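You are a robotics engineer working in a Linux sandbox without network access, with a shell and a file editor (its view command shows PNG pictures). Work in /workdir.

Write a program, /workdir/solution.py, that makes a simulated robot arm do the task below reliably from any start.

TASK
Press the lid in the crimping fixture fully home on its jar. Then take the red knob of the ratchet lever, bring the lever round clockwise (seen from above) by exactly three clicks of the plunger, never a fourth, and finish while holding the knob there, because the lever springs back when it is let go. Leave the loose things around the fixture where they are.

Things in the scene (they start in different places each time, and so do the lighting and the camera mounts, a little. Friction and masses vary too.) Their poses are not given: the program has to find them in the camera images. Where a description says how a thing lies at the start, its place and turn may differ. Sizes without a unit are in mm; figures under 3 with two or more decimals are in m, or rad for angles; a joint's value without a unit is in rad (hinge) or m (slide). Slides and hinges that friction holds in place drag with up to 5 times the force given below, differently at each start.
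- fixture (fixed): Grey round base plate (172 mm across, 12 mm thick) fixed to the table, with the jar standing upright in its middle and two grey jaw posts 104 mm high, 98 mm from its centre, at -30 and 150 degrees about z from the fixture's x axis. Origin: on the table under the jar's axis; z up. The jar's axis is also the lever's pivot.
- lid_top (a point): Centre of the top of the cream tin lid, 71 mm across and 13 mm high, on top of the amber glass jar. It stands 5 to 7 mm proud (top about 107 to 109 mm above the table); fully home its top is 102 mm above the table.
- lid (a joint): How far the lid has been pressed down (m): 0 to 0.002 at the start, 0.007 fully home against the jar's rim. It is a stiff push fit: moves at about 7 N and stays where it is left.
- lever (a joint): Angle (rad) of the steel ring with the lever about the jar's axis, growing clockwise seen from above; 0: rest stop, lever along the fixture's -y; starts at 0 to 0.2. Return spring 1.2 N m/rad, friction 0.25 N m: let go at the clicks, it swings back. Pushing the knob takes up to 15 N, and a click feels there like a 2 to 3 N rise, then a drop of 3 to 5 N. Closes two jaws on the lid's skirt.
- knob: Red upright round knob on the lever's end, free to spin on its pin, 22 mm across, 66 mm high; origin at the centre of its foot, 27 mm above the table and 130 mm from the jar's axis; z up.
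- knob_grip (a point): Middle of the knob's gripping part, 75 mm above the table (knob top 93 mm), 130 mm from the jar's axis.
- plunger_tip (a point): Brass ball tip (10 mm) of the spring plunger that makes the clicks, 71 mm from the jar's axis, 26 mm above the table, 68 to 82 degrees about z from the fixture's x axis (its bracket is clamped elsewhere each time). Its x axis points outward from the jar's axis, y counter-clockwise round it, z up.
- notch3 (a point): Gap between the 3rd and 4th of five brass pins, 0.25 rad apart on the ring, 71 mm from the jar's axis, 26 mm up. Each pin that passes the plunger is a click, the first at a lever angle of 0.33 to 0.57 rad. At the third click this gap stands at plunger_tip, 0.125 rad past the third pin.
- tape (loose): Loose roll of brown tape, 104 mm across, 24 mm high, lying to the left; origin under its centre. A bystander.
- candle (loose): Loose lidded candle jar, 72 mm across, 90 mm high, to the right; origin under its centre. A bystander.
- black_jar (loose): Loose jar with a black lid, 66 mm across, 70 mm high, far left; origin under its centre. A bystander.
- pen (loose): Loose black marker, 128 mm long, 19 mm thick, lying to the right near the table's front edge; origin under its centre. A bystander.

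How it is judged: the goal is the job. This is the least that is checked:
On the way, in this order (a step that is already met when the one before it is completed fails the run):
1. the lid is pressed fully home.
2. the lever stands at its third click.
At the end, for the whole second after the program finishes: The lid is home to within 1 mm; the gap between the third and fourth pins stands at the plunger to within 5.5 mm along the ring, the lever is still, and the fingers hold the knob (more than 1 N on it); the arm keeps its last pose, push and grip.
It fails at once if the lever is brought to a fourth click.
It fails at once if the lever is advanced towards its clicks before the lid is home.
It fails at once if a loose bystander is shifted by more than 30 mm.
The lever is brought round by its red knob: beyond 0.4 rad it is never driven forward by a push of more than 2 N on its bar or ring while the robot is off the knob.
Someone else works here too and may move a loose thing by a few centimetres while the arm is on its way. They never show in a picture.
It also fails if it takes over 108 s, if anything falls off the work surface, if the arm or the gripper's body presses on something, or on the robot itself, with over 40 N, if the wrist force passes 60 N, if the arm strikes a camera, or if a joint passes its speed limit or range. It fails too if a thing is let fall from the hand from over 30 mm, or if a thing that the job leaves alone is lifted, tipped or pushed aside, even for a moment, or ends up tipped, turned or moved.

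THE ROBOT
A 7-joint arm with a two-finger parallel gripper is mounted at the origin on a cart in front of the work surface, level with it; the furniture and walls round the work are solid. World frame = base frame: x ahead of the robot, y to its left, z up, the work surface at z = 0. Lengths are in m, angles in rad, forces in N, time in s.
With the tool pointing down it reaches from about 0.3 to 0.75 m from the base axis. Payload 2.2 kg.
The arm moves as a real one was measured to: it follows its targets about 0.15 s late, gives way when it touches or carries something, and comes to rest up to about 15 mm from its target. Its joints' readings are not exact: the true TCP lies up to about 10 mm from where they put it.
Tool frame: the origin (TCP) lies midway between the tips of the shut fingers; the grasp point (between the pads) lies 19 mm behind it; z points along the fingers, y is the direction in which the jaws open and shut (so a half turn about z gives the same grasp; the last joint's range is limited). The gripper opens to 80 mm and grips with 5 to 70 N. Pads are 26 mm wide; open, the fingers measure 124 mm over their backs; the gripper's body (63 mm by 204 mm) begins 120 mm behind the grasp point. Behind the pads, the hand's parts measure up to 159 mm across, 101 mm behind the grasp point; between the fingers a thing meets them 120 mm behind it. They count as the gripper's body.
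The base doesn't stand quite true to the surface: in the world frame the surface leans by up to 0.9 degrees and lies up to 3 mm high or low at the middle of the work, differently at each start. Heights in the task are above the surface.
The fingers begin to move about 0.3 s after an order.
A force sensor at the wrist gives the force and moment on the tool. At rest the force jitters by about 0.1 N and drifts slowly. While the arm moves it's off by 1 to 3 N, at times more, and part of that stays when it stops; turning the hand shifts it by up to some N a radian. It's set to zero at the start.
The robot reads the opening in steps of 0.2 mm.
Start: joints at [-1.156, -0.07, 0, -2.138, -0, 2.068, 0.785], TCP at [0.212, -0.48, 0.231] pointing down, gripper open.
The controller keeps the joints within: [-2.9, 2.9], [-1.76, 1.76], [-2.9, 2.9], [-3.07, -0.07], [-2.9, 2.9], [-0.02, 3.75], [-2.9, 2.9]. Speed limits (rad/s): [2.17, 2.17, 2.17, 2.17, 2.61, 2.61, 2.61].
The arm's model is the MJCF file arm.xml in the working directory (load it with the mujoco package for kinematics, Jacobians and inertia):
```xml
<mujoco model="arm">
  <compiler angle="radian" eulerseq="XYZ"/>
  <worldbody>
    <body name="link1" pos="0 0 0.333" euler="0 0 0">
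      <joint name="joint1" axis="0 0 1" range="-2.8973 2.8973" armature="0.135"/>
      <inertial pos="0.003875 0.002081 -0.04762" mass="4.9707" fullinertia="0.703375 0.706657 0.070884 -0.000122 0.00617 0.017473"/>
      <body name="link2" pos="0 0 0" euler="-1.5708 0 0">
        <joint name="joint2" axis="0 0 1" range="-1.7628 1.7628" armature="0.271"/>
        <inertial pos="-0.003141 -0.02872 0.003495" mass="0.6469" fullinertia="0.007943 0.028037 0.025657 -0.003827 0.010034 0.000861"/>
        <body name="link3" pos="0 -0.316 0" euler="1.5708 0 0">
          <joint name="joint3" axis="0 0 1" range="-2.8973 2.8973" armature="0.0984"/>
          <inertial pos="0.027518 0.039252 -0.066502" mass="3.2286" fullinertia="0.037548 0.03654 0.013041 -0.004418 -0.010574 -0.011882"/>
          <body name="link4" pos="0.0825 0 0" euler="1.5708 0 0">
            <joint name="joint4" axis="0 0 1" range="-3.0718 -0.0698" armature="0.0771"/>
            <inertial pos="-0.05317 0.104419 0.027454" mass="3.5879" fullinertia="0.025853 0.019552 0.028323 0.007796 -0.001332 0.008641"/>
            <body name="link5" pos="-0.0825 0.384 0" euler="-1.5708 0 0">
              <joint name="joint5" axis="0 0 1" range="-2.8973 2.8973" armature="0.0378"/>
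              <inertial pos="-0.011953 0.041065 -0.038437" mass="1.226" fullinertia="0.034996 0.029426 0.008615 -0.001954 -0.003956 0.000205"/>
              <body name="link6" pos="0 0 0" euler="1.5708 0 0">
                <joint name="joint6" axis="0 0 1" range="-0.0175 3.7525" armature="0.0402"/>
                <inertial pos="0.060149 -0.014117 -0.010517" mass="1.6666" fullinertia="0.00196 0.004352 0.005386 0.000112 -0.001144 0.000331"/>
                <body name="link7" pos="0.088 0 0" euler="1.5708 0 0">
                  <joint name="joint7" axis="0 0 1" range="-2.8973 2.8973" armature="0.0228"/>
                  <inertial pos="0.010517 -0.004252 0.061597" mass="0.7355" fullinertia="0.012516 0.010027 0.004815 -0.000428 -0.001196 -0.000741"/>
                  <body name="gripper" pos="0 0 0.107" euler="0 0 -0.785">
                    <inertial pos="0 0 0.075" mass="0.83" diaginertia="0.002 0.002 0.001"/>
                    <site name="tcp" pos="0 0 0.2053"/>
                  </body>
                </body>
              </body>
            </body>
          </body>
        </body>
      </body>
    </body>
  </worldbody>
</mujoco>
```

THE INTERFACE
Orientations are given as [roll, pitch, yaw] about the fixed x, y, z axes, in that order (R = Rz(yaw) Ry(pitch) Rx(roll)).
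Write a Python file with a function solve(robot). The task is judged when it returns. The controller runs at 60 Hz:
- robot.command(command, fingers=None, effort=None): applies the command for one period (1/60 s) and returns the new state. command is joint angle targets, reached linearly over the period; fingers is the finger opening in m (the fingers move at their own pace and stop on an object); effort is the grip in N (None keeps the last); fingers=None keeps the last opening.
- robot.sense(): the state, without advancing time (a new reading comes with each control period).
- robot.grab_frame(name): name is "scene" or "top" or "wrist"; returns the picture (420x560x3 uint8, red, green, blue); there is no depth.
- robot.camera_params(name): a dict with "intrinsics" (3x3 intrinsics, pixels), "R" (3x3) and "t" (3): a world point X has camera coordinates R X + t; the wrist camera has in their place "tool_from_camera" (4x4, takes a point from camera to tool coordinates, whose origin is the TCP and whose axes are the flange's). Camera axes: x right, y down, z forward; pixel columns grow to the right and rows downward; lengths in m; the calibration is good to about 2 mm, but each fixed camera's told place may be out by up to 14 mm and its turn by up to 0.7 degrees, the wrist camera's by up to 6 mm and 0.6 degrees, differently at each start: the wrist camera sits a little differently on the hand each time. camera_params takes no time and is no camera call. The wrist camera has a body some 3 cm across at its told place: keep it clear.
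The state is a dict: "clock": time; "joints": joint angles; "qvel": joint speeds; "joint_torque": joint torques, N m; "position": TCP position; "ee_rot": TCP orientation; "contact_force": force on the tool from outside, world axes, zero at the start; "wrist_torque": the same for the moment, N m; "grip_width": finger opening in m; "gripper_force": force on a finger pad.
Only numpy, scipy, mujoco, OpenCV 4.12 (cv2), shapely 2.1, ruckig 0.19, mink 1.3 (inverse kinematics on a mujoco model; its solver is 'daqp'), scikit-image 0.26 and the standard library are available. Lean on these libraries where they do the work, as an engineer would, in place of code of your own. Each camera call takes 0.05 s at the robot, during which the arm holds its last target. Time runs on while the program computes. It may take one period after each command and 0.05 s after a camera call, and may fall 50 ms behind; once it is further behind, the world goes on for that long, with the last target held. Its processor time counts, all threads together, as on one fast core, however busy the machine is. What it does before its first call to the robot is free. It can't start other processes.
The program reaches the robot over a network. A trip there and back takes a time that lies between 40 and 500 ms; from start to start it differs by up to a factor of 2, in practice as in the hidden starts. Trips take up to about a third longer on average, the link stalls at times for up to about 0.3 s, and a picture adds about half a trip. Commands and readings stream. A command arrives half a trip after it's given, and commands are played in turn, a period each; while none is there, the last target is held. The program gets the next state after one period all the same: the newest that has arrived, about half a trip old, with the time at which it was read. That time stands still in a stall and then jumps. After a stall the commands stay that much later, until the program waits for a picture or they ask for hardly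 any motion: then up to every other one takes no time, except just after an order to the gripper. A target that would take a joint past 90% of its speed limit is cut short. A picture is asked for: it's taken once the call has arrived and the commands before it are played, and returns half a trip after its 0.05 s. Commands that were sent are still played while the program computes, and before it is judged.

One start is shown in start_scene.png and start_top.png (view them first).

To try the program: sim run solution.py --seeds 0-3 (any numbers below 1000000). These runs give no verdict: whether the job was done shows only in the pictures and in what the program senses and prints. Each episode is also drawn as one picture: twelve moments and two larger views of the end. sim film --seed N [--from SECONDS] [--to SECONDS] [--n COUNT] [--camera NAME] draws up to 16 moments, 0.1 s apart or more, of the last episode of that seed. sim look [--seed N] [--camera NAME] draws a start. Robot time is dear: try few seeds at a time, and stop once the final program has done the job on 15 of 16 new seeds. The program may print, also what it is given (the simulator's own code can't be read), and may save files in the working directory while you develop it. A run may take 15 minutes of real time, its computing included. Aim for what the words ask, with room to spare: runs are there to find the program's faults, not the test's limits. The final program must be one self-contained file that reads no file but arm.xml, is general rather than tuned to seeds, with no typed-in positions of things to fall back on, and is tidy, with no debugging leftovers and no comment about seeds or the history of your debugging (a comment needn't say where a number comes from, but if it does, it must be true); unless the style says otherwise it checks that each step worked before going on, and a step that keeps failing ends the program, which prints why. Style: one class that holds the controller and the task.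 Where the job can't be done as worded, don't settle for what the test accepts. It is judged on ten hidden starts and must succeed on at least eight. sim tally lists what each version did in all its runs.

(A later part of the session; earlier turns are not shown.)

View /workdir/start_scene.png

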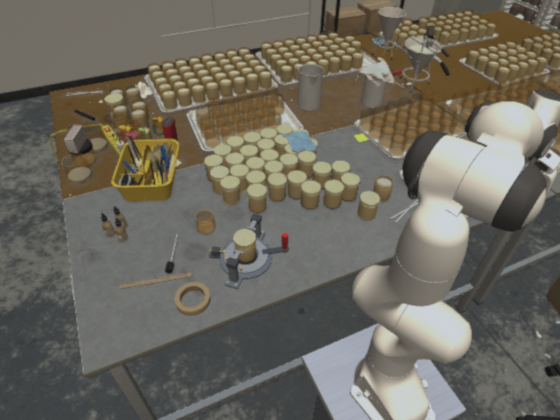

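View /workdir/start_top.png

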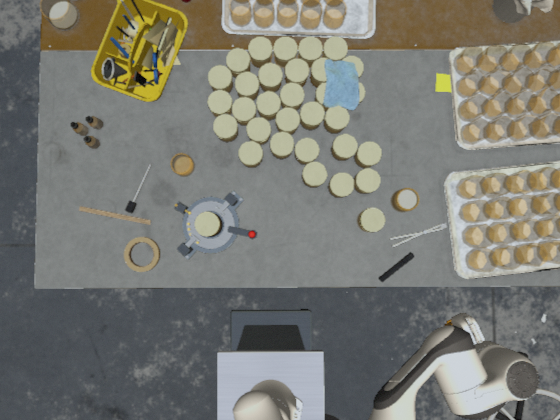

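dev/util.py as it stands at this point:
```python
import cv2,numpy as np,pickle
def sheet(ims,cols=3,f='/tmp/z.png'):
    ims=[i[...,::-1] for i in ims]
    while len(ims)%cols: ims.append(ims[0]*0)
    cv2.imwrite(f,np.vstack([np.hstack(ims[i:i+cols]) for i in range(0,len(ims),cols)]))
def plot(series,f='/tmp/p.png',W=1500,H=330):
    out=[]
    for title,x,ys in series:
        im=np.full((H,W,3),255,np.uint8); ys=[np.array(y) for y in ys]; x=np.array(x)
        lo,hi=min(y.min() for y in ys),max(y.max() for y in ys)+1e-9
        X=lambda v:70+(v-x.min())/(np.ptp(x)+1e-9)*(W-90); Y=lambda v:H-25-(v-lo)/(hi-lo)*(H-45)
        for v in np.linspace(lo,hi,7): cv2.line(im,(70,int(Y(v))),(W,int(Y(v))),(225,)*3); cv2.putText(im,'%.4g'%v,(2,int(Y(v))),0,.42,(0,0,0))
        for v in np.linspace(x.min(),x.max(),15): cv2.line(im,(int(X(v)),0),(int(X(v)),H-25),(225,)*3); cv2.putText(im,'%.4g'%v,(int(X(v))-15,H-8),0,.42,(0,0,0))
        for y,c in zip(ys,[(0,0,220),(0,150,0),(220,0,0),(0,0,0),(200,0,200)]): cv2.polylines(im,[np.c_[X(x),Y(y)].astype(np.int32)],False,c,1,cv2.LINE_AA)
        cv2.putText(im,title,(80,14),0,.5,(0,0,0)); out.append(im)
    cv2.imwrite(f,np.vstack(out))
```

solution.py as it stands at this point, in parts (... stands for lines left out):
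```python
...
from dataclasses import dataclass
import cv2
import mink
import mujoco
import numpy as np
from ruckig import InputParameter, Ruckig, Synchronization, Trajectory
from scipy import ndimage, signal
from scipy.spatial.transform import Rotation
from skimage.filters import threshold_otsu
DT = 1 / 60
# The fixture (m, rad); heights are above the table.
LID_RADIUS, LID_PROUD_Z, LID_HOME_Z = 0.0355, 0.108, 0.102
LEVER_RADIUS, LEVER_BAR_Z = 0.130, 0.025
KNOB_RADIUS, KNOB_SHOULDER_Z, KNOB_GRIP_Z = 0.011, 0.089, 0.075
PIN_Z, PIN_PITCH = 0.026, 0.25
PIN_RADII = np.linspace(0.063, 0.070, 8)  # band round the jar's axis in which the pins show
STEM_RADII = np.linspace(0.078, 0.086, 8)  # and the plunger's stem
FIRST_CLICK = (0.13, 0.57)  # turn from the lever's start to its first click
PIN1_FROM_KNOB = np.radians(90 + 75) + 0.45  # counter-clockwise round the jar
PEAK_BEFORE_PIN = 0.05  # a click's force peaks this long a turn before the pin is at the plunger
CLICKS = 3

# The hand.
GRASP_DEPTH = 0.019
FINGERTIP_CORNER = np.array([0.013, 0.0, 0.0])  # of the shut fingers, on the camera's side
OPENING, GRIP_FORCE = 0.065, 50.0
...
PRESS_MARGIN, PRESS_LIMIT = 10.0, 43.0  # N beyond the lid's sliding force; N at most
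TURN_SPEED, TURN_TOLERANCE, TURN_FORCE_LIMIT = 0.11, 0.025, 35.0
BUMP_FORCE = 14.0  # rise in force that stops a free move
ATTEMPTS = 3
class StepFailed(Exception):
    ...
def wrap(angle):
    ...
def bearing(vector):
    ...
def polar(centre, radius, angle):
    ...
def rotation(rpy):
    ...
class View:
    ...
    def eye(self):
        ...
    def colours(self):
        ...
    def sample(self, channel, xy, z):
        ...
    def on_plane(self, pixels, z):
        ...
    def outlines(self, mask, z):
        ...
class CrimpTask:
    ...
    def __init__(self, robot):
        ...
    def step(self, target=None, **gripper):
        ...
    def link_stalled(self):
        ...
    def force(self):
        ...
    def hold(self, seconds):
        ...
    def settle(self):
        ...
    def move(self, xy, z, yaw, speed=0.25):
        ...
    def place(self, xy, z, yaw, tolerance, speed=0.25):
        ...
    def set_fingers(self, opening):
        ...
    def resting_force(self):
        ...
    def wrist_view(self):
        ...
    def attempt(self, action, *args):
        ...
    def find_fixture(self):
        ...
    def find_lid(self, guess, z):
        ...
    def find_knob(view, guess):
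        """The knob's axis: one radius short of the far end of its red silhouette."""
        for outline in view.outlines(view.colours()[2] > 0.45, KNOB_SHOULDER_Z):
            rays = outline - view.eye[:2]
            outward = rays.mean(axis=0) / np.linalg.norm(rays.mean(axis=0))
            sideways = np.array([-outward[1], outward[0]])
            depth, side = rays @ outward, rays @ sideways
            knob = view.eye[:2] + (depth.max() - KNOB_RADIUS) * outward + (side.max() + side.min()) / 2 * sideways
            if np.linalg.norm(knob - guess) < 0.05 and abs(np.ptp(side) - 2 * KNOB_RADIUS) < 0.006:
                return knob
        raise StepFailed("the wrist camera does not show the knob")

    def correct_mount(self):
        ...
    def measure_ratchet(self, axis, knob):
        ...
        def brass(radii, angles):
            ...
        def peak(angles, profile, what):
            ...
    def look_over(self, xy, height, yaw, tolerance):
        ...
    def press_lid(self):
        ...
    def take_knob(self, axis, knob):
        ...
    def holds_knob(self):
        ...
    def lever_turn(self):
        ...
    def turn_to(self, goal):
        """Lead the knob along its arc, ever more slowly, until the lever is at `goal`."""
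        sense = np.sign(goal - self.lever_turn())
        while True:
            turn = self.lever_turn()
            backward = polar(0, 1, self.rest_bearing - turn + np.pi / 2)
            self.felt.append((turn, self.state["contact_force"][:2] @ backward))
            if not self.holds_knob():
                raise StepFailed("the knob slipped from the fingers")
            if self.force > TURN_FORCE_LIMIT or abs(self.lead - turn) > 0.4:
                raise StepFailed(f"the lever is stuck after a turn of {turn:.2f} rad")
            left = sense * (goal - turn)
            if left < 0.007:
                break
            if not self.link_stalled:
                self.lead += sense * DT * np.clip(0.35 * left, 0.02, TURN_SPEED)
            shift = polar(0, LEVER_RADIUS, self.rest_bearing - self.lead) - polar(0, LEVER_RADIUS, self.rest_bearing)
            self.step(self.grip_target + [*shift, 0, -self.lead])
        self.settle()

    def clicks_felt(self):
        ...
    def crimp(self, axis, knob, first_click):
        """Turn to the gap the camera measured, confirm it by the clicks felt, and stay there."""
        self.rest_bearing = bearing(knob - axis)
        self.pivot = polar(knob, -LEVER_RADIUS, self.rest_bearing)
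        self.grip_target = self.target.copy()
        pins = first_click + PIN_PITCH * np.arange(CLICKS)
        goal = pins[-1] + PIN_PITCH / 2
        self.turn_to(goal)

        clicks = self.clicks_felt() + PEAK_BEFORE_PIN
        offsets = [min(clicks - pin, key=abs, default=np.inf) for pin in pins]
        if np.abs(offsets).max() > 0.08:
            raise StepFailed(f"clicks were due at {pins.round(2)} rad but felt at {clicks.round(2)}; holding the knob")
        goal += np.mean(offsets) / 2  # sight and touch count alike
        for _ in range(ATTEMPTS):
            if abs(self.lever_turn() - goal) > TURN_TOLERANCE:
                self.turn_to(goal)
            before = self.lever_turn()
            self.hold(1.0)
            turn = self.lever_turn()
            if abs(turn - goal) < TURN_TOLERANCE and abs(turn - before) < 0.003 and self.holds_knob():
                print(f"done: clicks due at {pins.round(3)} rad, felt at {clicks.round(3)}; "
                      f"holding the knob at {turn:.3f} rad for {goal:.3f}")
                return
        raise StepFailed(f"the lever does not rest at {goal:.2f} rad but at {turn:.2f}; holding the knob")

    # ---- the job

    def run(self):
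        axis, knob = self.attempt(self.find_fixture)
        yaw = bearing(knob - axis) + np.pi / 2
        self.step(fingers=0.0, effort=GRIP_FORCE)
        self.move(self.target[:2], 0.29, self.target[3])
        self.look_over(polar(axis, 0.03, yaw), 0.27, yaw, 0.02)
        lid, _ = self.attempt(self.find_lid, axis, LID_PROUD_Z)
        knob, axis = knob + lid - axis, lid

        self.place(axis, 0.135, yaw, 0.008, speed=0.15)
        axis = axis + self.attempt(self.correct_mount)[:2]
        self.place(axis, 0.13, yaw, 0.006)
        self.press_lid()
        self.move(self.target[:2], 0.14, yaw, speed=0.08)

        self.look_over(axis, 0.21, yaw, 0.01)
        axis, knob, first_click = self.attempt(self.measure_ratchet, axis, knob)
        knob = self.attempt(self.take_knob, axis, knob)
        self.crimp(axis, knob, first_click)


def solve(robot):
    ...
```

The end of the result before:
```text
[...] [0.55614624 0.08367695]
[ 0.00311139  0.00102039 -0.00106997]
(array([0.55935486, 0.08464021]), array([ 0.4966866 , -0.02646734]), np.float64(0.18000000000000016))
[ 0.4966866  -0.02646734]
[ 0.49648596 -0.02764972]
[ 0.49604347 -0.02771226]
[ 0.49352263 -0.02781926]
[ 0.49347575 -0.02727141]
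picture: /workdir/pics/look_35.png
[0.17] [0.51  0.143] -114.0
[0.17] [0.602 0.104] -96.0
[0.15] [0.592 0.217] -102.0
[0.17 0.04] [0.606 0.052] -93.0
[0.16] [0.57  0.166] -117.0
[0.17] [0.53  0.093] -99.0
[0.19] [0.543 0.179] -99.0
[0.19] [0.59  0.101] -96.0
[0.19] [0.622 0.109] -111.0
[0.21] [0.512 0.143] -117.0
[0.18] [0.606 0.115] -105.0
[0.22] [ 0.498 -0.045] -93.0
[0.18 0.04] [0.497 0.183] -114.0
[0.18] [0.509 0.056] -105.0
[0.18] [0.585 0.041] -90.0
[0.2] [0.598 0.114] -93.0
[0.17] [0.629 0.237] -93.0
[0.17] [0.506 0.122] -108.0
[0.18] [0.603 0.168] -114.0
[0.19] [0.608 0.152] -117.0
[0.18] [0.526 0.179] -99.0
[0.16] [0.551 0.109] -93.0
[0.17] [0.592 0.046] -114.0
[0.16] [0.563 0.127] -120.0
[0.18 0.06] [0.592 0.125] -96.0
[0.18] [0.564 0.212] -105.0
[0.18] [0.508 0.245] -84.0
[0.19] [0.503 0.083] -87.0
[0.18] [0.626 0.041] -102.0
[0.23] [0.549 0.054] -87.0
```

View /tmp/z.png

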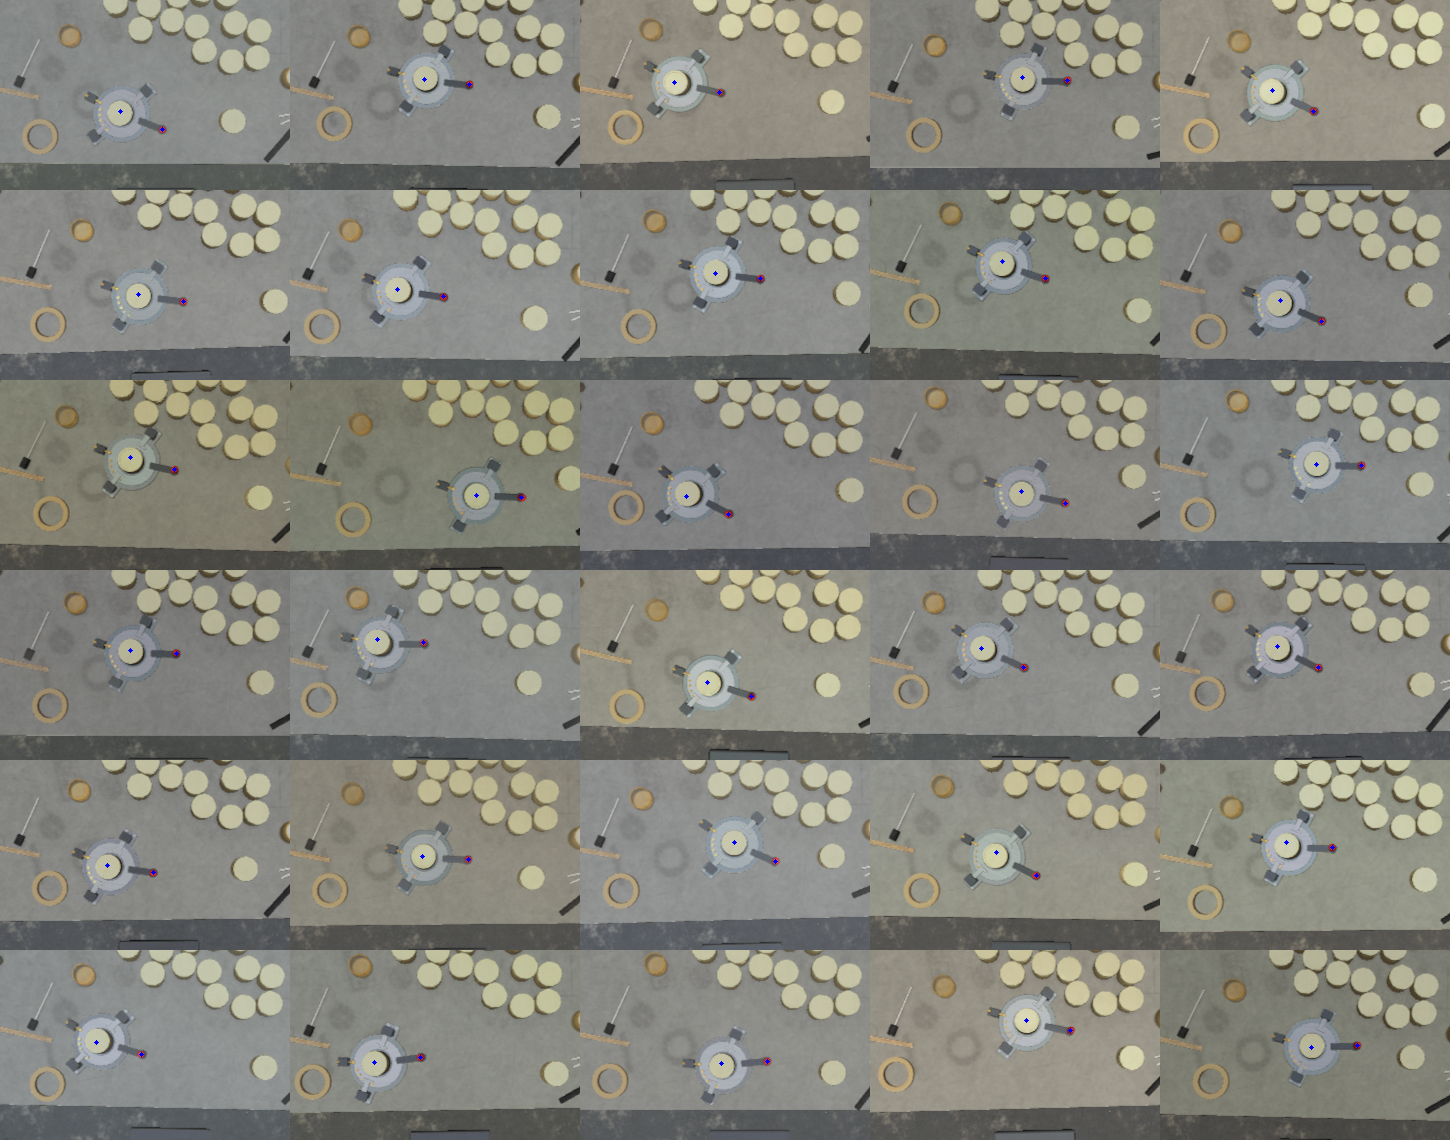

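```bash
cd /workdir; rm dev/log_*; cat solution.py dev/rec.py > dev/t.py; sim run dev/t.py --seeds 110-112;  sim run dev/t.py --seeds 116-117
cat > dev/an2.py <<'E'
import sys,glob,os; sys.path[:0]=['/workdir','/workdir/dev']
from util import *; import solution as S
from scipy import ndimage
ims=[];ser=[]
for f in sorted(glob.glob('dev/log_*'),key=os.path.getmtime):
    log,fr=pickle.load(open(f,'rb'))
    class R:
        def sense(s): return fr[0]['st']
        def camera_params(s,n): return [f for f in fr if f['name']==n][0]['par']
        def grab_frame(s,n): return fr[0]['im']
    a,k=S.CrimpTask(R()).find_fixture(); p=fr[-3]['par']; v=S.View(fr[-3]['im'],p['intrinsics'],p['R'],p['t']); y=v.colours()[1]
    v0=S.View(fr[0]['im'],p['intrinsics'],p['R'],p['t']); y0=v0.colours()[1]
    g=np.mgrid[-.048:.048:.001,-.048:.048:.001].transpose(1,2,0)
    for _ in range(3):
        b=v0.sample(v0.colours()[0],a+g,.108); w=v0.sample(y0,a+g,.108); m=(w>w[43:53,43:53].mean()-.08)&(b>.7*b[48,48])&(np.linalg.norm(g,axis=2)<.046); a=a+g[m].mean(0)
    ang=S.bearing(k-a)+np.arange(2.5,3.3,.002)
    pr=lambda rr,an,z=.026:ndimage.gaussian_filter1d(v.sample(y,S.polar(a,rr[:,None],an),z).mean(0),8)
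    pl=ang[pr(S.STEM_RADII,ang).argmax()]; o=np.arange(-.125,.125,.002)
    off=o[sum(pr(S.PIN_RADII,pl+o+d) for d in(-.375,.375)).argmax()]
    print(f,'gap past plunger (mm along ring): %.1f'%(-off*71))
    G=np.mgrid[-.11:.11:.0005,-.11:.11:.0005].transpose(1,2,0); c,s=np.cos(pl),np.sin(pl); P=a+np.stack([-G[...,0]*c+G[...,1]*s,-G[...,0]*s-G[...,1]*c],-1)
    ims.append(np.dstack([v.sample(v.image[...,i].astype(float),P,.026) for i in range(3)]).astype(np.uint8))
    ims.append(cv2.resize(fr[-1]['im'],(440,440)))
    L=[l for l in log if l['clock']>9]; ser.append((f,[l['clock'] for l in L],np.array([l['contact_force'] for l in L]).T))
sheet(ims,4); plot(ser[:8],H=230)
E
python dev/an2.py
```

View /tmp/z.png

View /tmp/p.png

```text
seed 110: ran (51.83 s, 0.07 s of it while the program computed)
  peaks (forces smoothed over 0.04 s; joint_speed as a share of its limit): {'wrist_N': 23.5, 'joint_speed': 0.45}
  printed:
    lid home: it gave 8.4 mm and stands against 23 N
    done: clicks due at [0.35 0.6  0.85] rad, felt at [0.349 0.61  0.847]; holding the knob at 0.979 rad for 0.976
    dev/log_97751.pkl
seed 111: ran (49.07 s, 0.07 s of it while the program computed)
  peaks (forces smoothed over 0.04 s; joint_speed as a share of its limit): {'wrist_N': 23.32, 'joint_speed': 0.45}
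  printed:
    lid home: it gave 7.9 mm and stands against 23 N
    done: clicks due at [0.452 0.702 0.952] rad, felt at [0.452 0.687 0.938]; holding the knob at 1.078 rad for 1.072
    dev/log_14465.pkl
seed 112: ran (51.21 s, 0.08 s of it while the program computed)
  peaks (forces smoothed over 0.04 s; joint_speed as a share of its limit): {'wrist_N': 23.1, 'joint_speed': 0.46}
  printed:
    lid home: it gave 7.8 mm and stands against 23 N
    done: clicks due at [0.406 0.656 0.906] rad, felt at [0.415 0.667 0.921]; holding the knob at 1.032 rad for 1.037
    dev/log_51959.pkl
seed 110 drawn, picture: /workdir/pics/film_7_110.png
seed 111 drawn, picture: /workdir/pics/film_7_111.png
seed 112 drawn, picture: /workdir/pics/film_7_112.png
3 run
seed 116: ran (50.61 s, 0.07 s of it while the program computed)
  peaks (forces smoothed over 0.04 s; joint_speed as a share of its limit): {'wrist_N': 19.37, 'joint_speed': 0.44}
  printed:
    lid home: it gave 7.8 mm and stands against 19 N
    done: clicks due at [0.39 0.64 0.89] rad, felt at [0.389 0.639 0.89 ]; holding the knob at 1.019 rad for 1.015
    dev/log_20546.pkl
seed 117: ran (47.8 s, 0.07 s of it while the program computed)
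  peaks (forces smoothed over 0.04 s; joint_speed as a share of its limit): {'wrist_N': 23.52, 'joint_speed': 0.47}
  printed:
    lid home: it gave 8.0 mm and stands against 23 N
    done: clicks due at [0.244 0.494 0.744] rad, felt at [0.252 0.508 0.751]; holding the knob at 0.871 rad for 0.874
    dev/log_69534.pkl
seed 116 drawn, picture: /workdir/pics/film_9_116.png
seed 117 drawn, picture: /workdir/pics/film_9_117.png
2 run
dev/log_14465.pkl gap past plunger (mm along ring): 1.1
dev/log_97751.pkl gap past plunger (mm along ring): 0.1
dev/log_51959.pkl gap past plunger (mm along ring): -1.2
dev/log_69534.pkl gap past plunger (mm along ring): -1.2
dev/log_20546.pkl gap past plunger (mm along ring): 0.1
```

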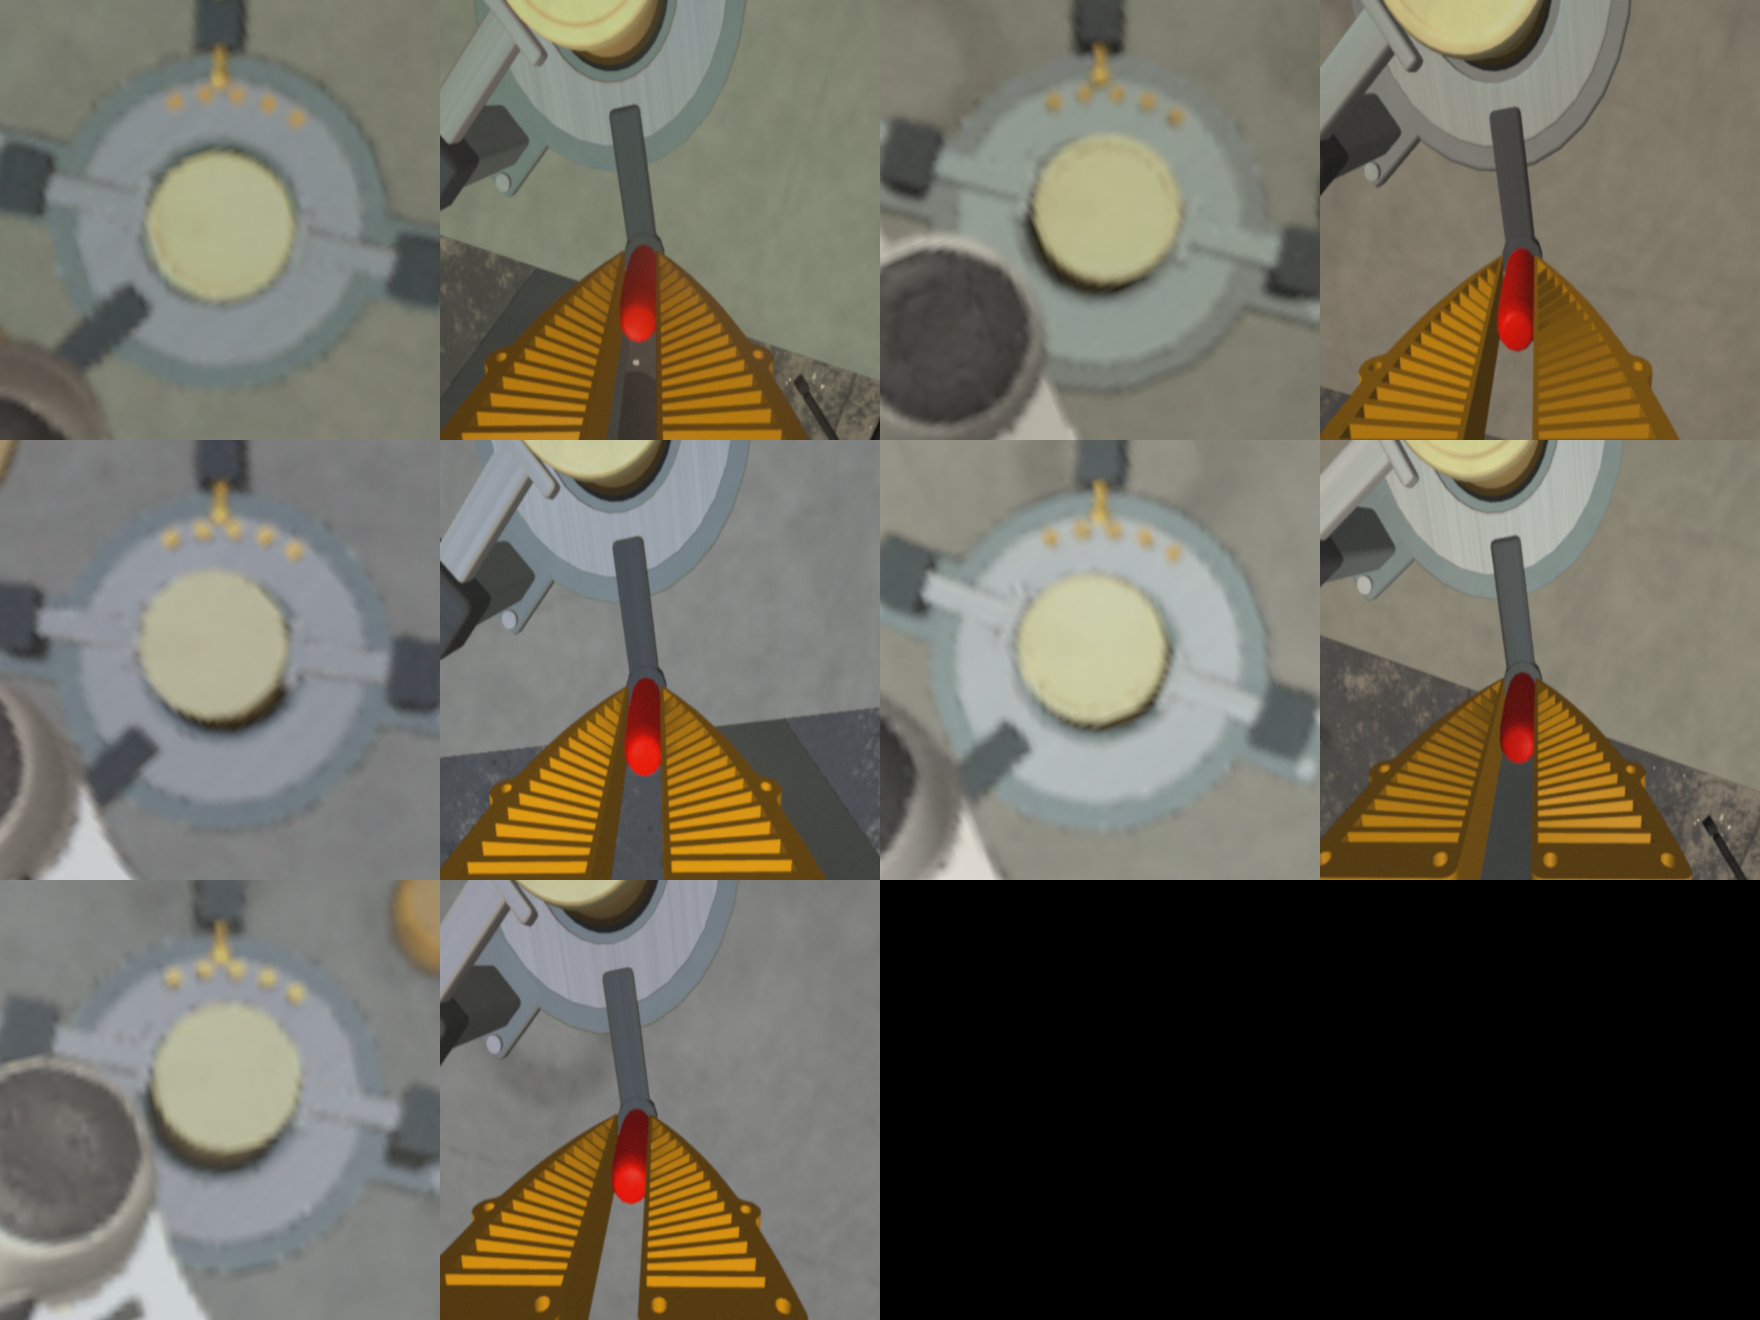

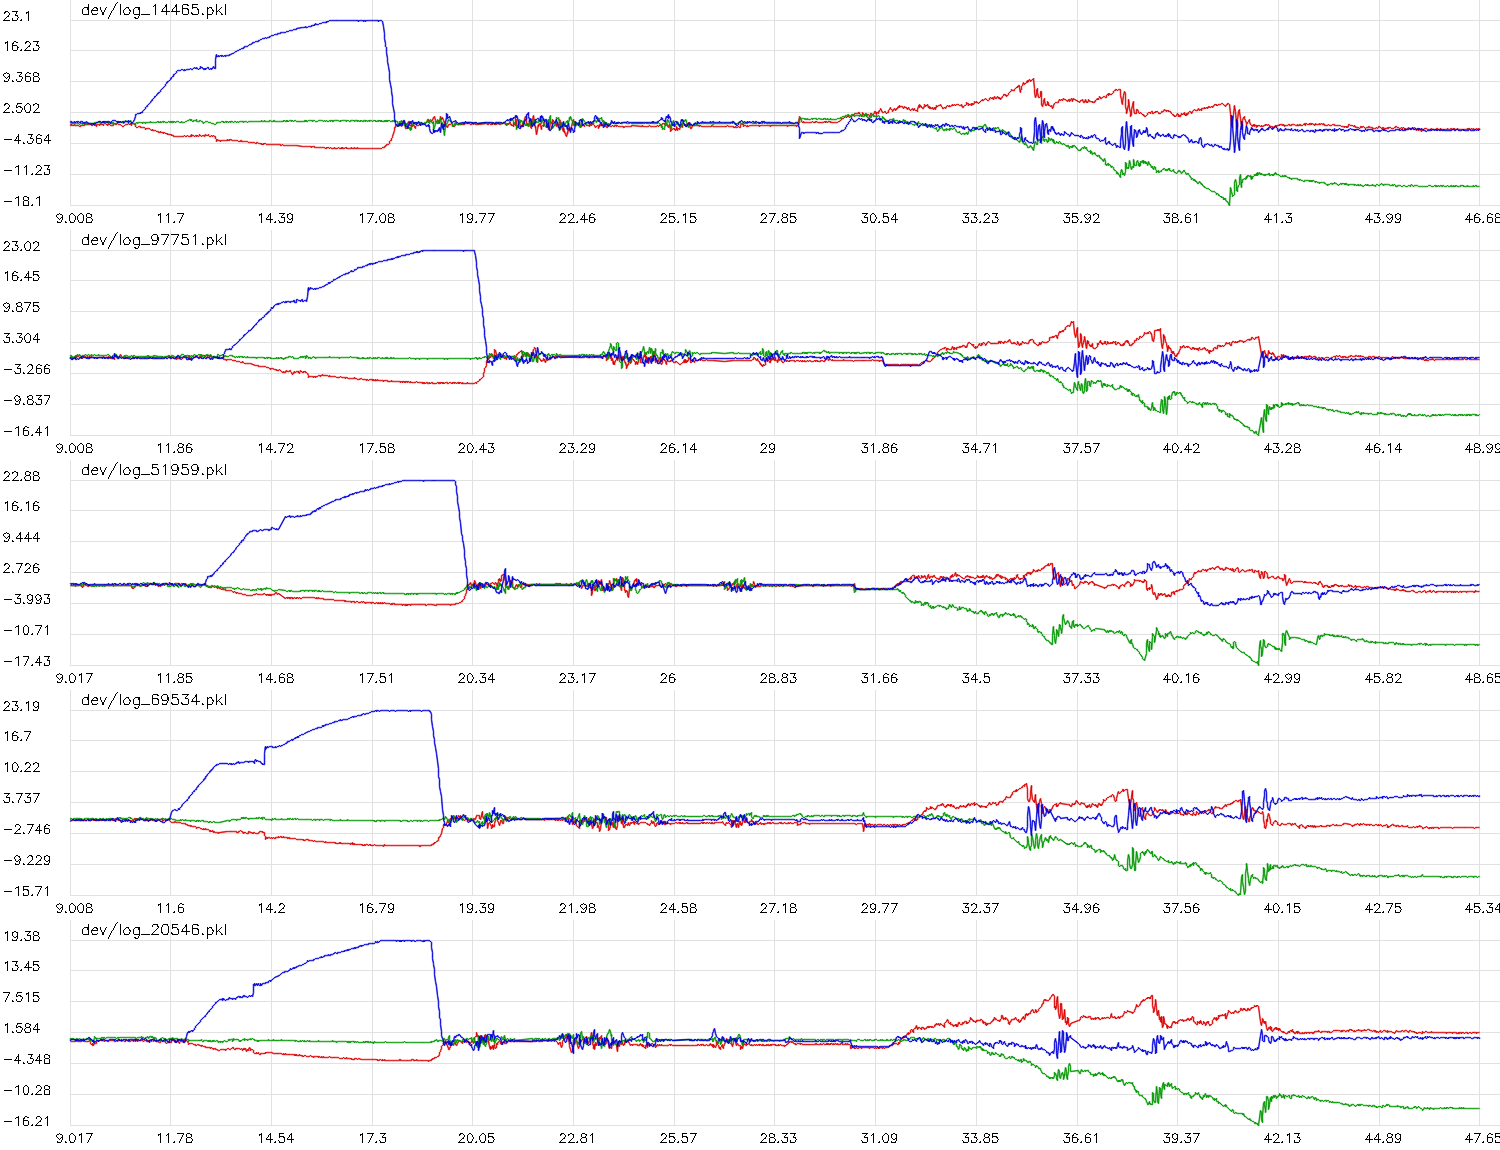

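```bash
cd /workdir; python - <<'E'
s=open('solution.py').read()
def rep(a,b):
    global s
    assert s.count(a)==1,a
    s=s.replace(a,b)
rep("""            knob = view.eye[:2] + (depth.max() - KNOB_RADIUS) * outward + (side.max() + side.min()) / 2 * sideways
""","""            middle = (side.max() + side.min()) / 2
            knob = view.eye[:2] + (depth.max() - KNOB_RADIUS) * outward + middle * sideways
""")
rep("""            shift = polar(0, LEVER_RADIUS, self.rest_bearing - self.lead) - polar(0, LEVER_RADIUS, self.rest_bearing)
            self.step(self.grip_target + [*shift, 0, -self.lead])
""","""            start, ahead = polar(0, LEVER_RADIUS, self.rest_bearing - np.array([0, self.lead]))
            self.step(self.grip_target + [*(ahead - start), 0, -self.lead])
""")
rep("""rad but felt at {clicks.round(2)}; holding the knob")""","""rad but felt at {clicks.round(2)}")""")
rep("""rad but at {turn:.2f}; holding the knob")""","""rad but at {turn:.2f}")""")
rep("FIRST_CLICK = (0.13, 0.57)  # turn from the lever's start to its first click","FIRST_CLICK = (0.13, 0.57)  # range of the turn from the lever's start to its first click")
rep("""    def run(self):
""","""    def run(self):
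        # Find the fixture from afar, then its lid from close by.
""")
rep("""        self.place(axis, 0.135""","""        # Press the lid home with the shut fingers.
        self.place(axis, 0.135""")
rep("""        self.look_over(axis, 0.21""","""        # Measure the ratchet from straight above, take the knob and bring it round.
        self.look_over(axis, 0.21""")
open('solution.py','w').write(s)
E
cat solution.py; sim run solution.py --seeds 2000-2003
```

```text
"""Press the lid home, then bring the ratchet lever round by three clicks and hold it there.

The top camera finds the fixture and the wrist camera measures it. All places are kept in the frame
of the arm's own readings: the fingertips correct the wrist camera's mount, and the seated lid gives
the height of the table. Lever angles ("turns") count clockwise from where the lever was found.
"""
from dataclasses import dataclass

import cv2
import mink
import mujoco
import numpy as np
from ruckig import InputParameter, Ruckig, Synchronization, Trajectory
from scipy import ndimage, signal
from scipy.spatial.transform import Rotation
from skimage.filters import threshold_otsu

DT = 1 / 60

# The fixture (m, rad); heights are above the table.
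LID_RADIUS, LID_PROUD_Z, LID_HOME_Z = 0.0355, 0.108, 0.102
LEVER_RADIUS, LEVER_BAR_Z = 0.130, 0.025
KNOB_RADIUS, KNOB_SHOULDER_Z, KNOB_GRIP_Z = 0.011, 0.089, 0.075
PIN_Z, PIN_PITCH = 0.026, 0.25
PIN_RADII = np.linspace(0.063, 0.070, 8)  # band round the jar's axis in which the pins show
STEM_RADII = np.linspace(0.078, 0.086, 8)  # and the plunger's stem
FIRST_CLICK = (0.13, 0.57)  # range of the turn from the lever's start to its first click
PIN1_FROM_KNOB = np.radians(90 + 75) + 0.45  # counter-clockwise round the jar
PEAK_BEFORE_PIN = 0.05  # a click's force peaks this long a turn before the pin is at the plunger
CLICKS = 3

# The hand.
GRASP_DEPTH = 0.019
FINGERTIP_CORNER = np.array([0.013, 0.0, 0.0])  # of the shut fingers, on the camera's side
OPENING, GRIP_FORCE = 0.065, 50.0

# Pressing and turning.
PRESS_MARGIN, PRESS_LIMIT = 10.0, 43.0  # N beyond the lid's sliding force; N at most
TURN_SPEED, TURN_TOLERANCE, TURN_FORCE_LIMIT = 0.11, 0.025, 35.0
BUMP_FORCE = 14.0  # rise in force that stops a free move
ATTEMPTS = 3


class StepFailed(Exception):
    """A step of the task could not be done or confirmed."""


def wrap(angle):
    return (angle + np.pi) % (2 * np.pi) - np.pi


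def bearing(vector):
    return np.arctan2(vector[1], vector[0])


def polar(centre, radius, angle):
    """Points in the plane round `centre`; `radius` and `angle` broadcast."""
    return centre + np.stack([radius * np.cos(angle), radius * np.sin(angle)], axis=-1)


def rotation(rpy):
    return Rotation.from_euler("xyz", rpy).as_matrix()


@dataclass
class View:
    """A picture with its camera: a point X lies at R X + t in camera coordinates."""

    image: np.ndarray
    K: np.ndarray
    R: np.ndarray
    t: np.ndarray

    @property
    def eye(self):
        return -self.R.T @ self.t

    def colours(self):
        """Maps of brightness, yellowness and redness, the last two independent of exposure."""
        r, g, b = cv2.split(cv2.GaussianBlur(self.image.astype(np.float32), (0, 0), 0.7))
        return (r + g + b) / 3, (r + g - 2 * b) / (r + g + 30), (r - np.maximum(g, b)) / (r + 15)

    def sample(self, channel, xy, z):
        """The map's values where the points `xy` at height z appear."""
        points = np.concatenate([xy, np.full(xy.shape[:-1] + (1,), z)], axis=-1)
        u, v, w = np.moveaxis((points @ self.R.T + self.t) @ self.K.T, -1, 0)
        return ndimage.map_coordinates(channel, [v / w, u / w], order=1, mode="nearest")

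    def on_plane(self, pixels, z):
        """Where the rays through the pixels meet the level plane at height z."""
        rays = np.column_stack([pixels, np.ones(len(pixels))]) @ np.linalg.inv(self.K).T @ self.R
        return self.eye[:2] + rays[:, :2] * (z - self.eye[2]) / rays[:, 2:]

    def outlines(self, mask, z):
        """The outlines of the mask's patches, laid on the plane at height z."""
        contours, _ = cv2.findContours(mask.astype(np.uint8), cv2.RETR_LIST, cv2.CHAIN_APPROX_NONE)
        return [self.on_plane(c[:, 0], z) for c in contours if len(c) >= 12]


class CrimpTask:
    """The arm's controller and the task."""

    def __init__(self, robot):
        model = mujoco.MjModel.from_xml_path("arm.xml")
        self.arm = mink.Configuration(model)
        self.tcp_task = mink.FrameTask("tcp", "site", 1.0, 1.0, lm_damping=1e-6)
        self.elbow_task = mink.PostureTask(model, cost=[0, 0, 0.02, 0, 0, 0, 0])
        self.elbow_task.set_target(np.zeros(7))
        self.limits = [mink.ConfigurationLimit(model)]

        self.robot = robot
        self.state = robot.sense()
        self.stale = 0  # periods since the last new reading
        self.arm.update(np.array(self.state["joints"]))
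        self.target = np.append(self.state["position"], self.state["ee_rot"][2])  # x, y, z, yaw
        self.wrist = robot.camera_params("wrist")
        self.mount = np.array(self.wrist["tool_from_camera"], dtype=float)
        self.table_z = 0.0
        self.pivot = self.rest_bearing = self.grip_target = None  # the lever, once it is held
        self.lead = 0.0  # the turn commanded; the lever lags it as the arm gives way
        self.felt = []  # (turn, resisting force) for each period

    # ---- motion

    def step(self, target=None, **gripper):
        """Command one period, with the tool pointing down at `target` (default: as before)."""
        if target is not None:
            self.target = np.array(target, dtype=float)
            turn = mink.SO3.from_matrix(rotation([np.pi, 0, self.target[3]]))
            self.tcp_task.set_target(mink.SE3.from_rotation_and_translation(turn, self.target[:3]))
            for _ in range(2):
                velocity = mink.solve_ik(self.arm, [self.tcp_task, self.elbow_task], 1.0, "daqp",
                                         damping=1e-6, limits=self.limits)
                self.arm.integrate_inplace(velocity, 1.0)
        last_clock = self.state["clock"]
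        self.state = self.robot.command(self.arm.q.copy(), **gripper)
        self.stale = 0 if self.state["clock"] > last_clock else self.stale + 1

    @property
    def link_stalled(self):
        return self.stale > 4

    @property
    def force(self):
        return np.linalg.norm(self.state["contact_force"])

    def hold(self, seconds):
        """Keep the target until the readings have moved on by this long; return those readings."""
        end, readings = self.state["clock"] + seconds, []
        while self.state["clock"] < end:
            self.step()
            readings.append(self.state)
        return readings

    def settle(self):
        """Wait for the commands under way to be played and for the arm to come to rest."""
        self.hold(0.6)
        for _ in range(12):
            places = [s["position"] for s in self.hold(0.25)]
            if len(places) > 3 and np.ptp(places, axis=0).max() < 0.0004:
                return

    def move(self, xy, z, yaw, speed=0.25):
        """Move the target in a straight line; z is a height above the table."""
        plan, path = InputParameter(4), Trajectory(4)
        plan.current_position = list(self.target)
        plan.target_position = [*xy, z + self.table_z, self.target[3] + wrap(yaw - self.target[3])]
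        plan.max_velocity = [speed] * 3 + [1.0]
        plan.max_acceleration = [0.5] * 3 + [2.0]
        plan.max_jerk = [2.5] * 3 + [10.0]
        plan.synchronization = Synchronization.Phase
        Ruckig(4).calculate(plan, path)
        limit = self.force + BUMP_FORCE
        for t in np.arange(DT, path.duration + DT, DT):
            self.step(path.at_time(min(t, path.duration))[0])
            if self.force > limit:
                raise StepFailed("the hand met something on its way")

    def place(self, xy, z, yaw, tolerance, speed=0.25):
        """Move, then take out the error the arm comes to rest with; return what is left in plan."""
        wanted = np.append(xy, z)
        aim = wanted.copy()
        for _ in range(ATTEMPTS + 1):
            self.move(aim[:2], aim[2], yaw, speed)
            self.settle()
            error = wanted + [0, 0, self.table_z] - self.state["position"]
            if np.linalg.norm(error[:2]) < tolerance and abs(error[2]) < 0.006:
                break
            aim += np.clip(error, -0.015, 0.015)
        return np.linalg.norm(error[:2])

    def set_fingers(self, opening):
        """Order the fingers and wait until they stop; return the width they stop at."""
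        self.step(fingers=opening, effort=GRIP_FORCE)
        self.hold(1.2)
        for _ in range(10):
            if np.ptp([s["grip_width"] for s in self.hold(0.25)]) < 0.0005:
                break
        return self.state["grip_width"]

    def resting_force(self):
        return np.mean([s["contact_force"] for s in self.hold(0.25)], axis=0)

    # ---- vision

    def wrist_view(self):
        """A wrist picture, taken at rest, with heights counted from the table."""
        image = self.robot.grab_frame("wrist")
        self.hold(0.05)
        tool = rotation(self.state["ee_rot"])
        eye = self.state["position"] + tool @ self.mount[:3, 3] - [0, 0, self.table_z]
        R = (tool @ self.mount[:3, :3]).T
        return View(image, np.array(self.wrist["intrinsics"]), R, -R @ eye)

    def attempt(self, action, *args):
        """Repeat a step that leaves the scene as it is until it works."""
        for remaining in reversed(range(ATTEMPTS)):
            try:
                return action(*args)
            except StepFailed as failure:
                if not remaining:
                    raise
                print(f"{failure}; trying again")

    def find_fixture(self):
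        """Jar axis and knob from above: a cream disc joined to a red spot by a dark bar."""
        camera = self.robot.camera_params("top")
        view = View(self.robot.grab_frame("top"), *(np.array(camera[k]) for k in ("intrinsics", "R", "t")))
        bright, yellow, red = view.colours()
        headings = np.linspace(0, 2 * np.pi, 120, endpoint=False)[:, None]
        around = np.linspace(0, 2 * np.pi, 24, endpoint=False)
        along = np.linspace(0.028, 0.055, 6)
        found = []
        for outline in view.outlines(red > 0.45, KNOB_GRIP_Z):
            if not 0.012 < np.ptp(outline, axis=0).max() < 0.045:
                continue
            knob = outline.mean(axis=0)
            axes = polar(knob, LEVER_RADIUS, headings)
            disc = view.sample(yellow, polar(axes, 0.026, around), LID_PROUD_Z).mean(axis=1)
            ring = view.sample(yellow, polar(axes, 0.055, around), LID_PROUD_Z).mean(axis=1)
            bar = polar(knob, along, headings)
            on_bar, left, right = (
                view.sample(bright, polar(bar, side, headings + np.pi / 2), LEVER_BAR_Z).mean(axis=1)
                for side in (0.0, 0.02, -0.02))
            score = np.minimum(disc - ring, 1 - on_bar / np.minimum(left, right))
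            found.append((score.max(), axes[score.argmax(), 0], knob))
        score, axis, knob = max(found, key=lambda f: f[0], default=(0, None, None))
        if score < 0.07:
            raise StepFailed("the top camera shows no lid with a lever and red knob beside it")
        return axis, knob

    def find_lid(self, guess, z):
        """Centre of the lid near `guess`, from the wrist camera."""
        view = self.wrist_view()
        bright, yellow, _ = view.colours()
        nearby = polar(guess, np.linspace(0.005, 0.055, 20)[:, None], np.linspace(0, 2 * np.pi, 60))
        tints = np.clip(view.sample(yellow, nearby, z), -0.05, 0.3)
        level = threshold_otsu(tints)
        lit = np.percentile(view.sample(bright, nearby, z)[tints >= level], 75)
        cream = (yellow > level) & (bright > 0.65 * lit)
        mask = cv2.morphologyEx(cream.astype(np.uint8), cv2.MORPH_OPEN,
                                cv2.getStructuringElement(cv2.MORPH_ELLIPSE, (15, 15)))
        for outline in view.outlines(mask, z):
            centre, size, _ = cv2.fitEllipse((1000 * outline).astype(np.float32))
            centre, radii = np.array(centre) / 1000, np.array(size) / 2000
            if np.linalg.norm(centre - guess) < 0.05 and np.all(abs(radii - LID_RADIUS) < 0.004):
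                return centre, view
        raise StepFailed("the wrist camera does not show the lid")

    @staticmethod
    def find_knob(view, guess):
        """The knob's axis: one radius short of the far end of its red silhouette."""
        for outline in view.outlines(view.colours()[2] > 0.45, KNOB_SHOULDER_Z):
            rays = outline - view.eye[:2]
            outward = rays.mean(axis=0) / np.linalg.norm(rays.mean(axis=0))
            sideways = np.array([-outward[1], outward[0]])
            depth, side = rays @ outward, rays @ sideways
            middle = (side.max() + side.min()) / 2
            knob = view.eye[:2] + (depth.max() - KNOB_RADIUS) * outward + middle * sideways
            if np.linalg.norm(knob - guess) < 0.05 and abs(np.ptp(side) - 2 * KNOB_RADIUS) < 0.006:
                return knob
        raise StepFailed("the wrist camera does not show the knob")

    def correct_mount(self):
        """Shift the wrist camera so that the shut fingers' tip, seen against the lid, is where it should be.

        Returns the shift in world axes, which also applies to places measured before it.
        """
        view = self.wrist_view()
        tip = self.mount[:3, :3].T @ (FINGERTIP_CORNER - self.mount[:3, 3])
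        left, top = np.round((view.K @ tip)[:2] / tip[2]).astype(int) - 30
        window = cv2.GaussianBlur(view.image, (0, 0), 0.7)[top:top + 61, left:left + 61, 2]
        _, labels = cv2.connectedComponents((window < threshold_otsu(window)).astype(np.uint8))
        rows, columns = np.nonzero(labels == labels[-1, 30])
        if labels[-1, 30] == 0 or not 3 < rows.min() < 57:
            raise StepFailed("the fingertips do not show against the lid")
        pixel = [left + columns[rows <= rows.min() + 2].mean(), top + rows.min() - 0.5, 1]
        ray = np.linalg.solve(view.K, pixel)
        shift = self.mount[:3, :3] @ (tip - ray * (tip @ ray) / (ray @ ray))
        self.mount[:3, 3] += shift
        return rotation(self.state["ee_rot"]) @ shift

    def measure_ratchet(self, axis, knob):
        """Refine the jar's axis and the knob; measure the turn that brings pin 1 to the plunger."""
        axis, view = self.find_lid(axis, LID_HOME_Z)
        knob = self.find_knob(view, knob)
        yellow = view.colours()[1]

        def brass(radii, angles):
            return view.sample(yellow, polar(axis, radii[:, None], angles), PIN_Z).mean(axis=0)

        def peak(angles, profile, what):
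            profile = ndimage.gaussian_filter1d(profile, 0.02 / (angles[1] - angles[0]))
            if np.ptp(profile) < 0.12 or profile.argmax() in (0, len(profile) - 1):
                raise StepFailed(f"the wrist camera does not show the {what}")
            return angles[profile.argmax()]

        angles = bearing(knob - axis) + PIN1_FROM_KNOB + np.arange(-0.11, 0.11, 0.002)
        pin1 = peak(angles, (brass(PIN_RADII, angles) + brass(PIN_RADII, angles + PIN_PITCH)) / 2, "pins")
        angles = pin1 - np.arange(FIRST_CLICK[0] - 0.05, FIRST_CLICK[1] + 0.08, 0.002)[::-1]
        plunger = peak(angles, brass(STEM_RADII, angles), "plunger")
        return axis, knob, pin1 - plunger

    def look_over(self, xy, height, yaw, tolerance):
        """Bring the wrist camera over a point, with the TCP at this height."""
        offset = rotation([np.pi, 0, yaw]) @ self.mount[:3, 3]
        self.place(xy - offset[:2], height, yaw, tolerance)

    # ---- the lid

    def press_lid(self):
        """Push down until the lid has slid and then stands firm against a clearly greater force."""
        zero = self.resting_force()[2]
        heights, forces = [], []
        for margin in (PRESS_MARGIN, PRESS_LIMIT):
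            wanted = PRESS_LIMIT
            while len(forces) < 5 or np.median(forces[-5:]) < wanted:
                height, force = self.state["position"][2], self.state["contact_force"][2] - zero
                heights.append(height)
                forces.append(force)
                if height < LID_HOME_Z - 0.02 or height - self.target[2] > 0.08:
                    raise StepFailed("the fingers found no lid to press")
                # The lid is sliding if the last 3 mm went by under a steady load.
                higher = np.flatnonzero(np.array(heights) > height + 0.003)
                recent = forces[higher[-1]:] if len(higher) else [0.0]
                if min(recent) > 4 and np.ptp(recent) < 1.5 + 0.1 * force:
                    wanted = min(np.median(recent) + margin, PRESS_LIMIT)
                speed = 0 if self.link_stalled else np.clip(0.0006 * (wanted - force), 0.002, 0.009)
                self.step(self.target - [0, 0, speed * DT, 0])
            self.settle()
            force, seated = self.resting_force()[2] - zero, self.state["position"][2]
            travel = np.array(heights)[np.array(forces) < 2].min() - seated
            outcome = f"it gave {1000 * travel:.1f} mm and stands against {force:.0f} N"
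            if 0.0048 < travel < 0.014 and heights[-1] - seated < 0.0007 and force > wanted - 3:
                print(f"lid home: {outcome}")
                self.table_z = seated - LID_HOME_Z
                return
        raise StepFailed(f"the lid did not seat: {outcome}")

    # ---- the lever

    def take_knob(self, axis, knob):
        """Grip the knob with the jaws along its path; return where it stood."""
        yaw = bearing(axis - knob)
        self.step(fingers=OPENING)
        self.move(self.target[:2], max(self.target[2] - self.table_z, 0.14), self.target[3], 0.1)
        self.move(knob, 0.14, yaw)
        self.place(knob, 0.12, yaw, 0.008)
        knob = self.find_knob(self.wrist_view(), knob)
        if self.place(knob, KNOB_GRIP_Z - GRASP_DEPTH, yaw, 0.002, speed=0.08) > 0.005:
            raise StepFailed("the hand did not come to rest round the knob")
        width = self.set_fingers(0.0)
        if not self.holds_knob():
            self.set_fingers(OPENING)
            raise StepFailed(f"the fingers shut to {1000 * width:.0f} mm, not on the knob")
        return knob

    def holds_knob(self):
        return abs(self.state["grip_width"] - 2 * KNOB_RADIUS) < 0.008 and self.state["gripper_force"] > 5

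    def lever_turn(self):
        """How far the held lever has come round, by the arm's readings."""
        grasp = self.state["position"] - GRASP_DEPTH * rotation(self.state["ee_rot"])[:, 2]
        return wrap(self.rest_bearing - bearing(grasp[:2] - self.pivot))

    def turn_to(self, goal):
        """Lead the knob along its arc, ever more slowly, until the lever is at `goal`."""
        sense = np.sign(goal - self.lever_turn())
        while True:
            turn = self.lever_turn()
            backward = polar(0, 1, self.rest_bearing - turn + np.pi / 2)
            self.felt.append((turn, self.state["contact_force"][:2] @ backward))
            if not self.holds_knob():
                raise StepFailed("the knob slipped from the fingers")
            if self.force > TURN_FORCE_LIMIT or abs(self.lead - turn) > 0.4:
                raise StepFailed(f"the lever is stuck after a turn of {turn:.2f} rad")
            left = sense * (goal - turn)
            if left < 0.007:
                break
            if not self.link_stalled:
                self.lead += sense * DT * np.clip(0.35 * left, 0.02, TURN_SPEED)
            start, ahead = polar(0, LEVER_RADIUS, self.rest_bearing - np.array([0, self.lead]))
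            self.step(self.grip_target + [*(ahead - start), 0, -self.lead])
        self.settle()

    def clicks_felt(self):
        """The turns at which the resisting force rose to a peak and dropped again."""
        turns, forces = np.array(self.felt).T
        peaks, _ = signal.find_peaks(ndimage.gaussian_filter1d(forces, 4), prominence=2.0)
        return turns[peaks]

    def crimp(self, axis, knob, first_click):
        """Turn to the gap the camera measured, confirm it by the clicks felt, and stay there."""
        self.rest_bearing = bearing(knob - axis)
        self.pivot = polar(knob, -LEVER_RADIUS, self.rest_bearing)
        self.grip_target = self.target.copy()
        pins = first_click + PIN_PITCH * np.arange(CLICKS)
        goal = pins[-1] + PIN_PITCH / 2
        self.turn_to(goal)

        clicks = self.clicks_felt() + PEAK_BEFORE_PIN
        offsets = [min(clicks - pin, key=abs, default=np.inf) for pin in pins]
        if np.abs(offsets).max() > 0.08:
            raise StepFailed(f"clicks were due at {pins.round(2)} rad but felt at {clicks.round(2)}")
        goal += np.mean(offsets) / 2  # sight and touch count alike
        for _ in range(ATTEMPTS):
            if abs(self.lever_turn() - goal) > TURN_TOLERANCE:
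                self.turn_to(goal)
            before = self.lever_turn()
            self.hold(1.0)
            turn = self.lever_turn()
            if abs(turn - goal) < TURN_TOLERANCE and abs(turn - before) < 0.003 and self.holds_knob():
                print(f"done: clicks due at {pins.round(3)} rad, felt at {clicks.round(3)}; "
                      f"holding the knob at {turn:.3f} rad for {goal:.3f}")
                return
        raise StepFailed(f"the lever does not rest at {goal:.2f} rad but at {turn:.2f}")

    # ---- the job

    def run(self):
        # Find the fixture from afar, then its lid from close by.
        axis, knob = self.attempt(self.find_fixture)
        yaw = bearing(knob - axis) + np.pi / 2
        self.step(fingers=0.0, effort=GRIP_FORCE)
        self.move(self.target[:2], 0.29, self.target[3])
        self.look_over(polar(axis, 0.03, yaw), 0.27, yaw, 0.02)
        lid, _ = self.attempt(self.find_lid, axis, LID_PROUD_Z)
        knob, axis = knob + lid - axis, lid

        # Press the lid home with the shut fingers.
        self.place(axis, 0.135, yaw, 0.008, speed=0.15)
        axis = axis + self.attempt(self.correct_mount)[:2]
        self.place(axis, 0.13, yaw, 0.006)
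        self.press_lid()
        self.move(self.target[:2], 0.14, yaw, speed=0.08)

        # Measure the ratchet from straight above, take the knob and bring it round.
        self.look_over(axis, 0.21, yaw, 0.01)
        axis, knob, first_click = self.attempt(self.measure_ratchet, axis, knob)
        knob = self.attempt(self.take_knob, axis, knob)
        self.crimp(axis, knob, first_click)


def solve(robot):
    try:
        CrimpTask(robot).run()
    except StepFailed as failure:
        print(f"stopped: {failure}")
seed 2000: ran (50.15 s)
  peaks (forces smoothed over 0.04 s; joint_speed as a share of its limit): {'wrist_N': 23.23, 'joint_speed': 0.46}
  printed:
    lid home: it gave 7.4 mm and stands against 23 N
    done: clicks due at [0.54 0.79 1.04] rad, felt at [0.526 0.78  1.025]; holding the knob at 1.168 rad for 1.158
seed 2001: ran (48.16 s)
  peaks (forces smoothed over 0.04 s; joint_speed as a share of its limit): {'wrist_N': 23.49, 'joint_speed': 0.45}
  printed:
    lid home: it gave 8.0 mm and stands against 23 N
    done: clicks due at [0.222 0.472 0.722] rad, felt at [0.219 0.472 0.717]; holding the knob at 0.851 rad for 0.846
seed 2002: ran (48.4 s)
  peaks (forces smoothed over 0.04 s; joint_speed as a share of its limit): {'wrist_N': 23.53, 'joint_speed': 0.46}
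  printed:
    lid home: it gave 6.7 mm and stands against 23 N
    done: clicks due at [0.274 0.524 0.774] rad, felt at [0.279 0.536 0.795]; holding the knob at 0.903 rad for 0.906
seed 2003: ran (49.55 s)
  peaks (forces smoothed over 0.04 s; joint_speed as a share of its limit): {'wrist_N': 25.53, 'joint_speed': 0.46}
  printed:
    lid home: it gave 8.0 mm and stands against 25 N
    done: clicks due at [0.424 0.674 0.924] rad, felt at [0.416 0.665 0.928]; holding the knob at 1.052 rad for 1.047
seed 2000 drawn, picture: /workdir/pics/film_13_2000.png
seed 2001 drawn, picture: /workdir/pics/film_13_2001.png
seed 2002 drawn, picture: /workdir/pics/film_13_2002.png
seed 2003 drawn, picture: /workdir/pics/film_13_2003.png
4 run
```

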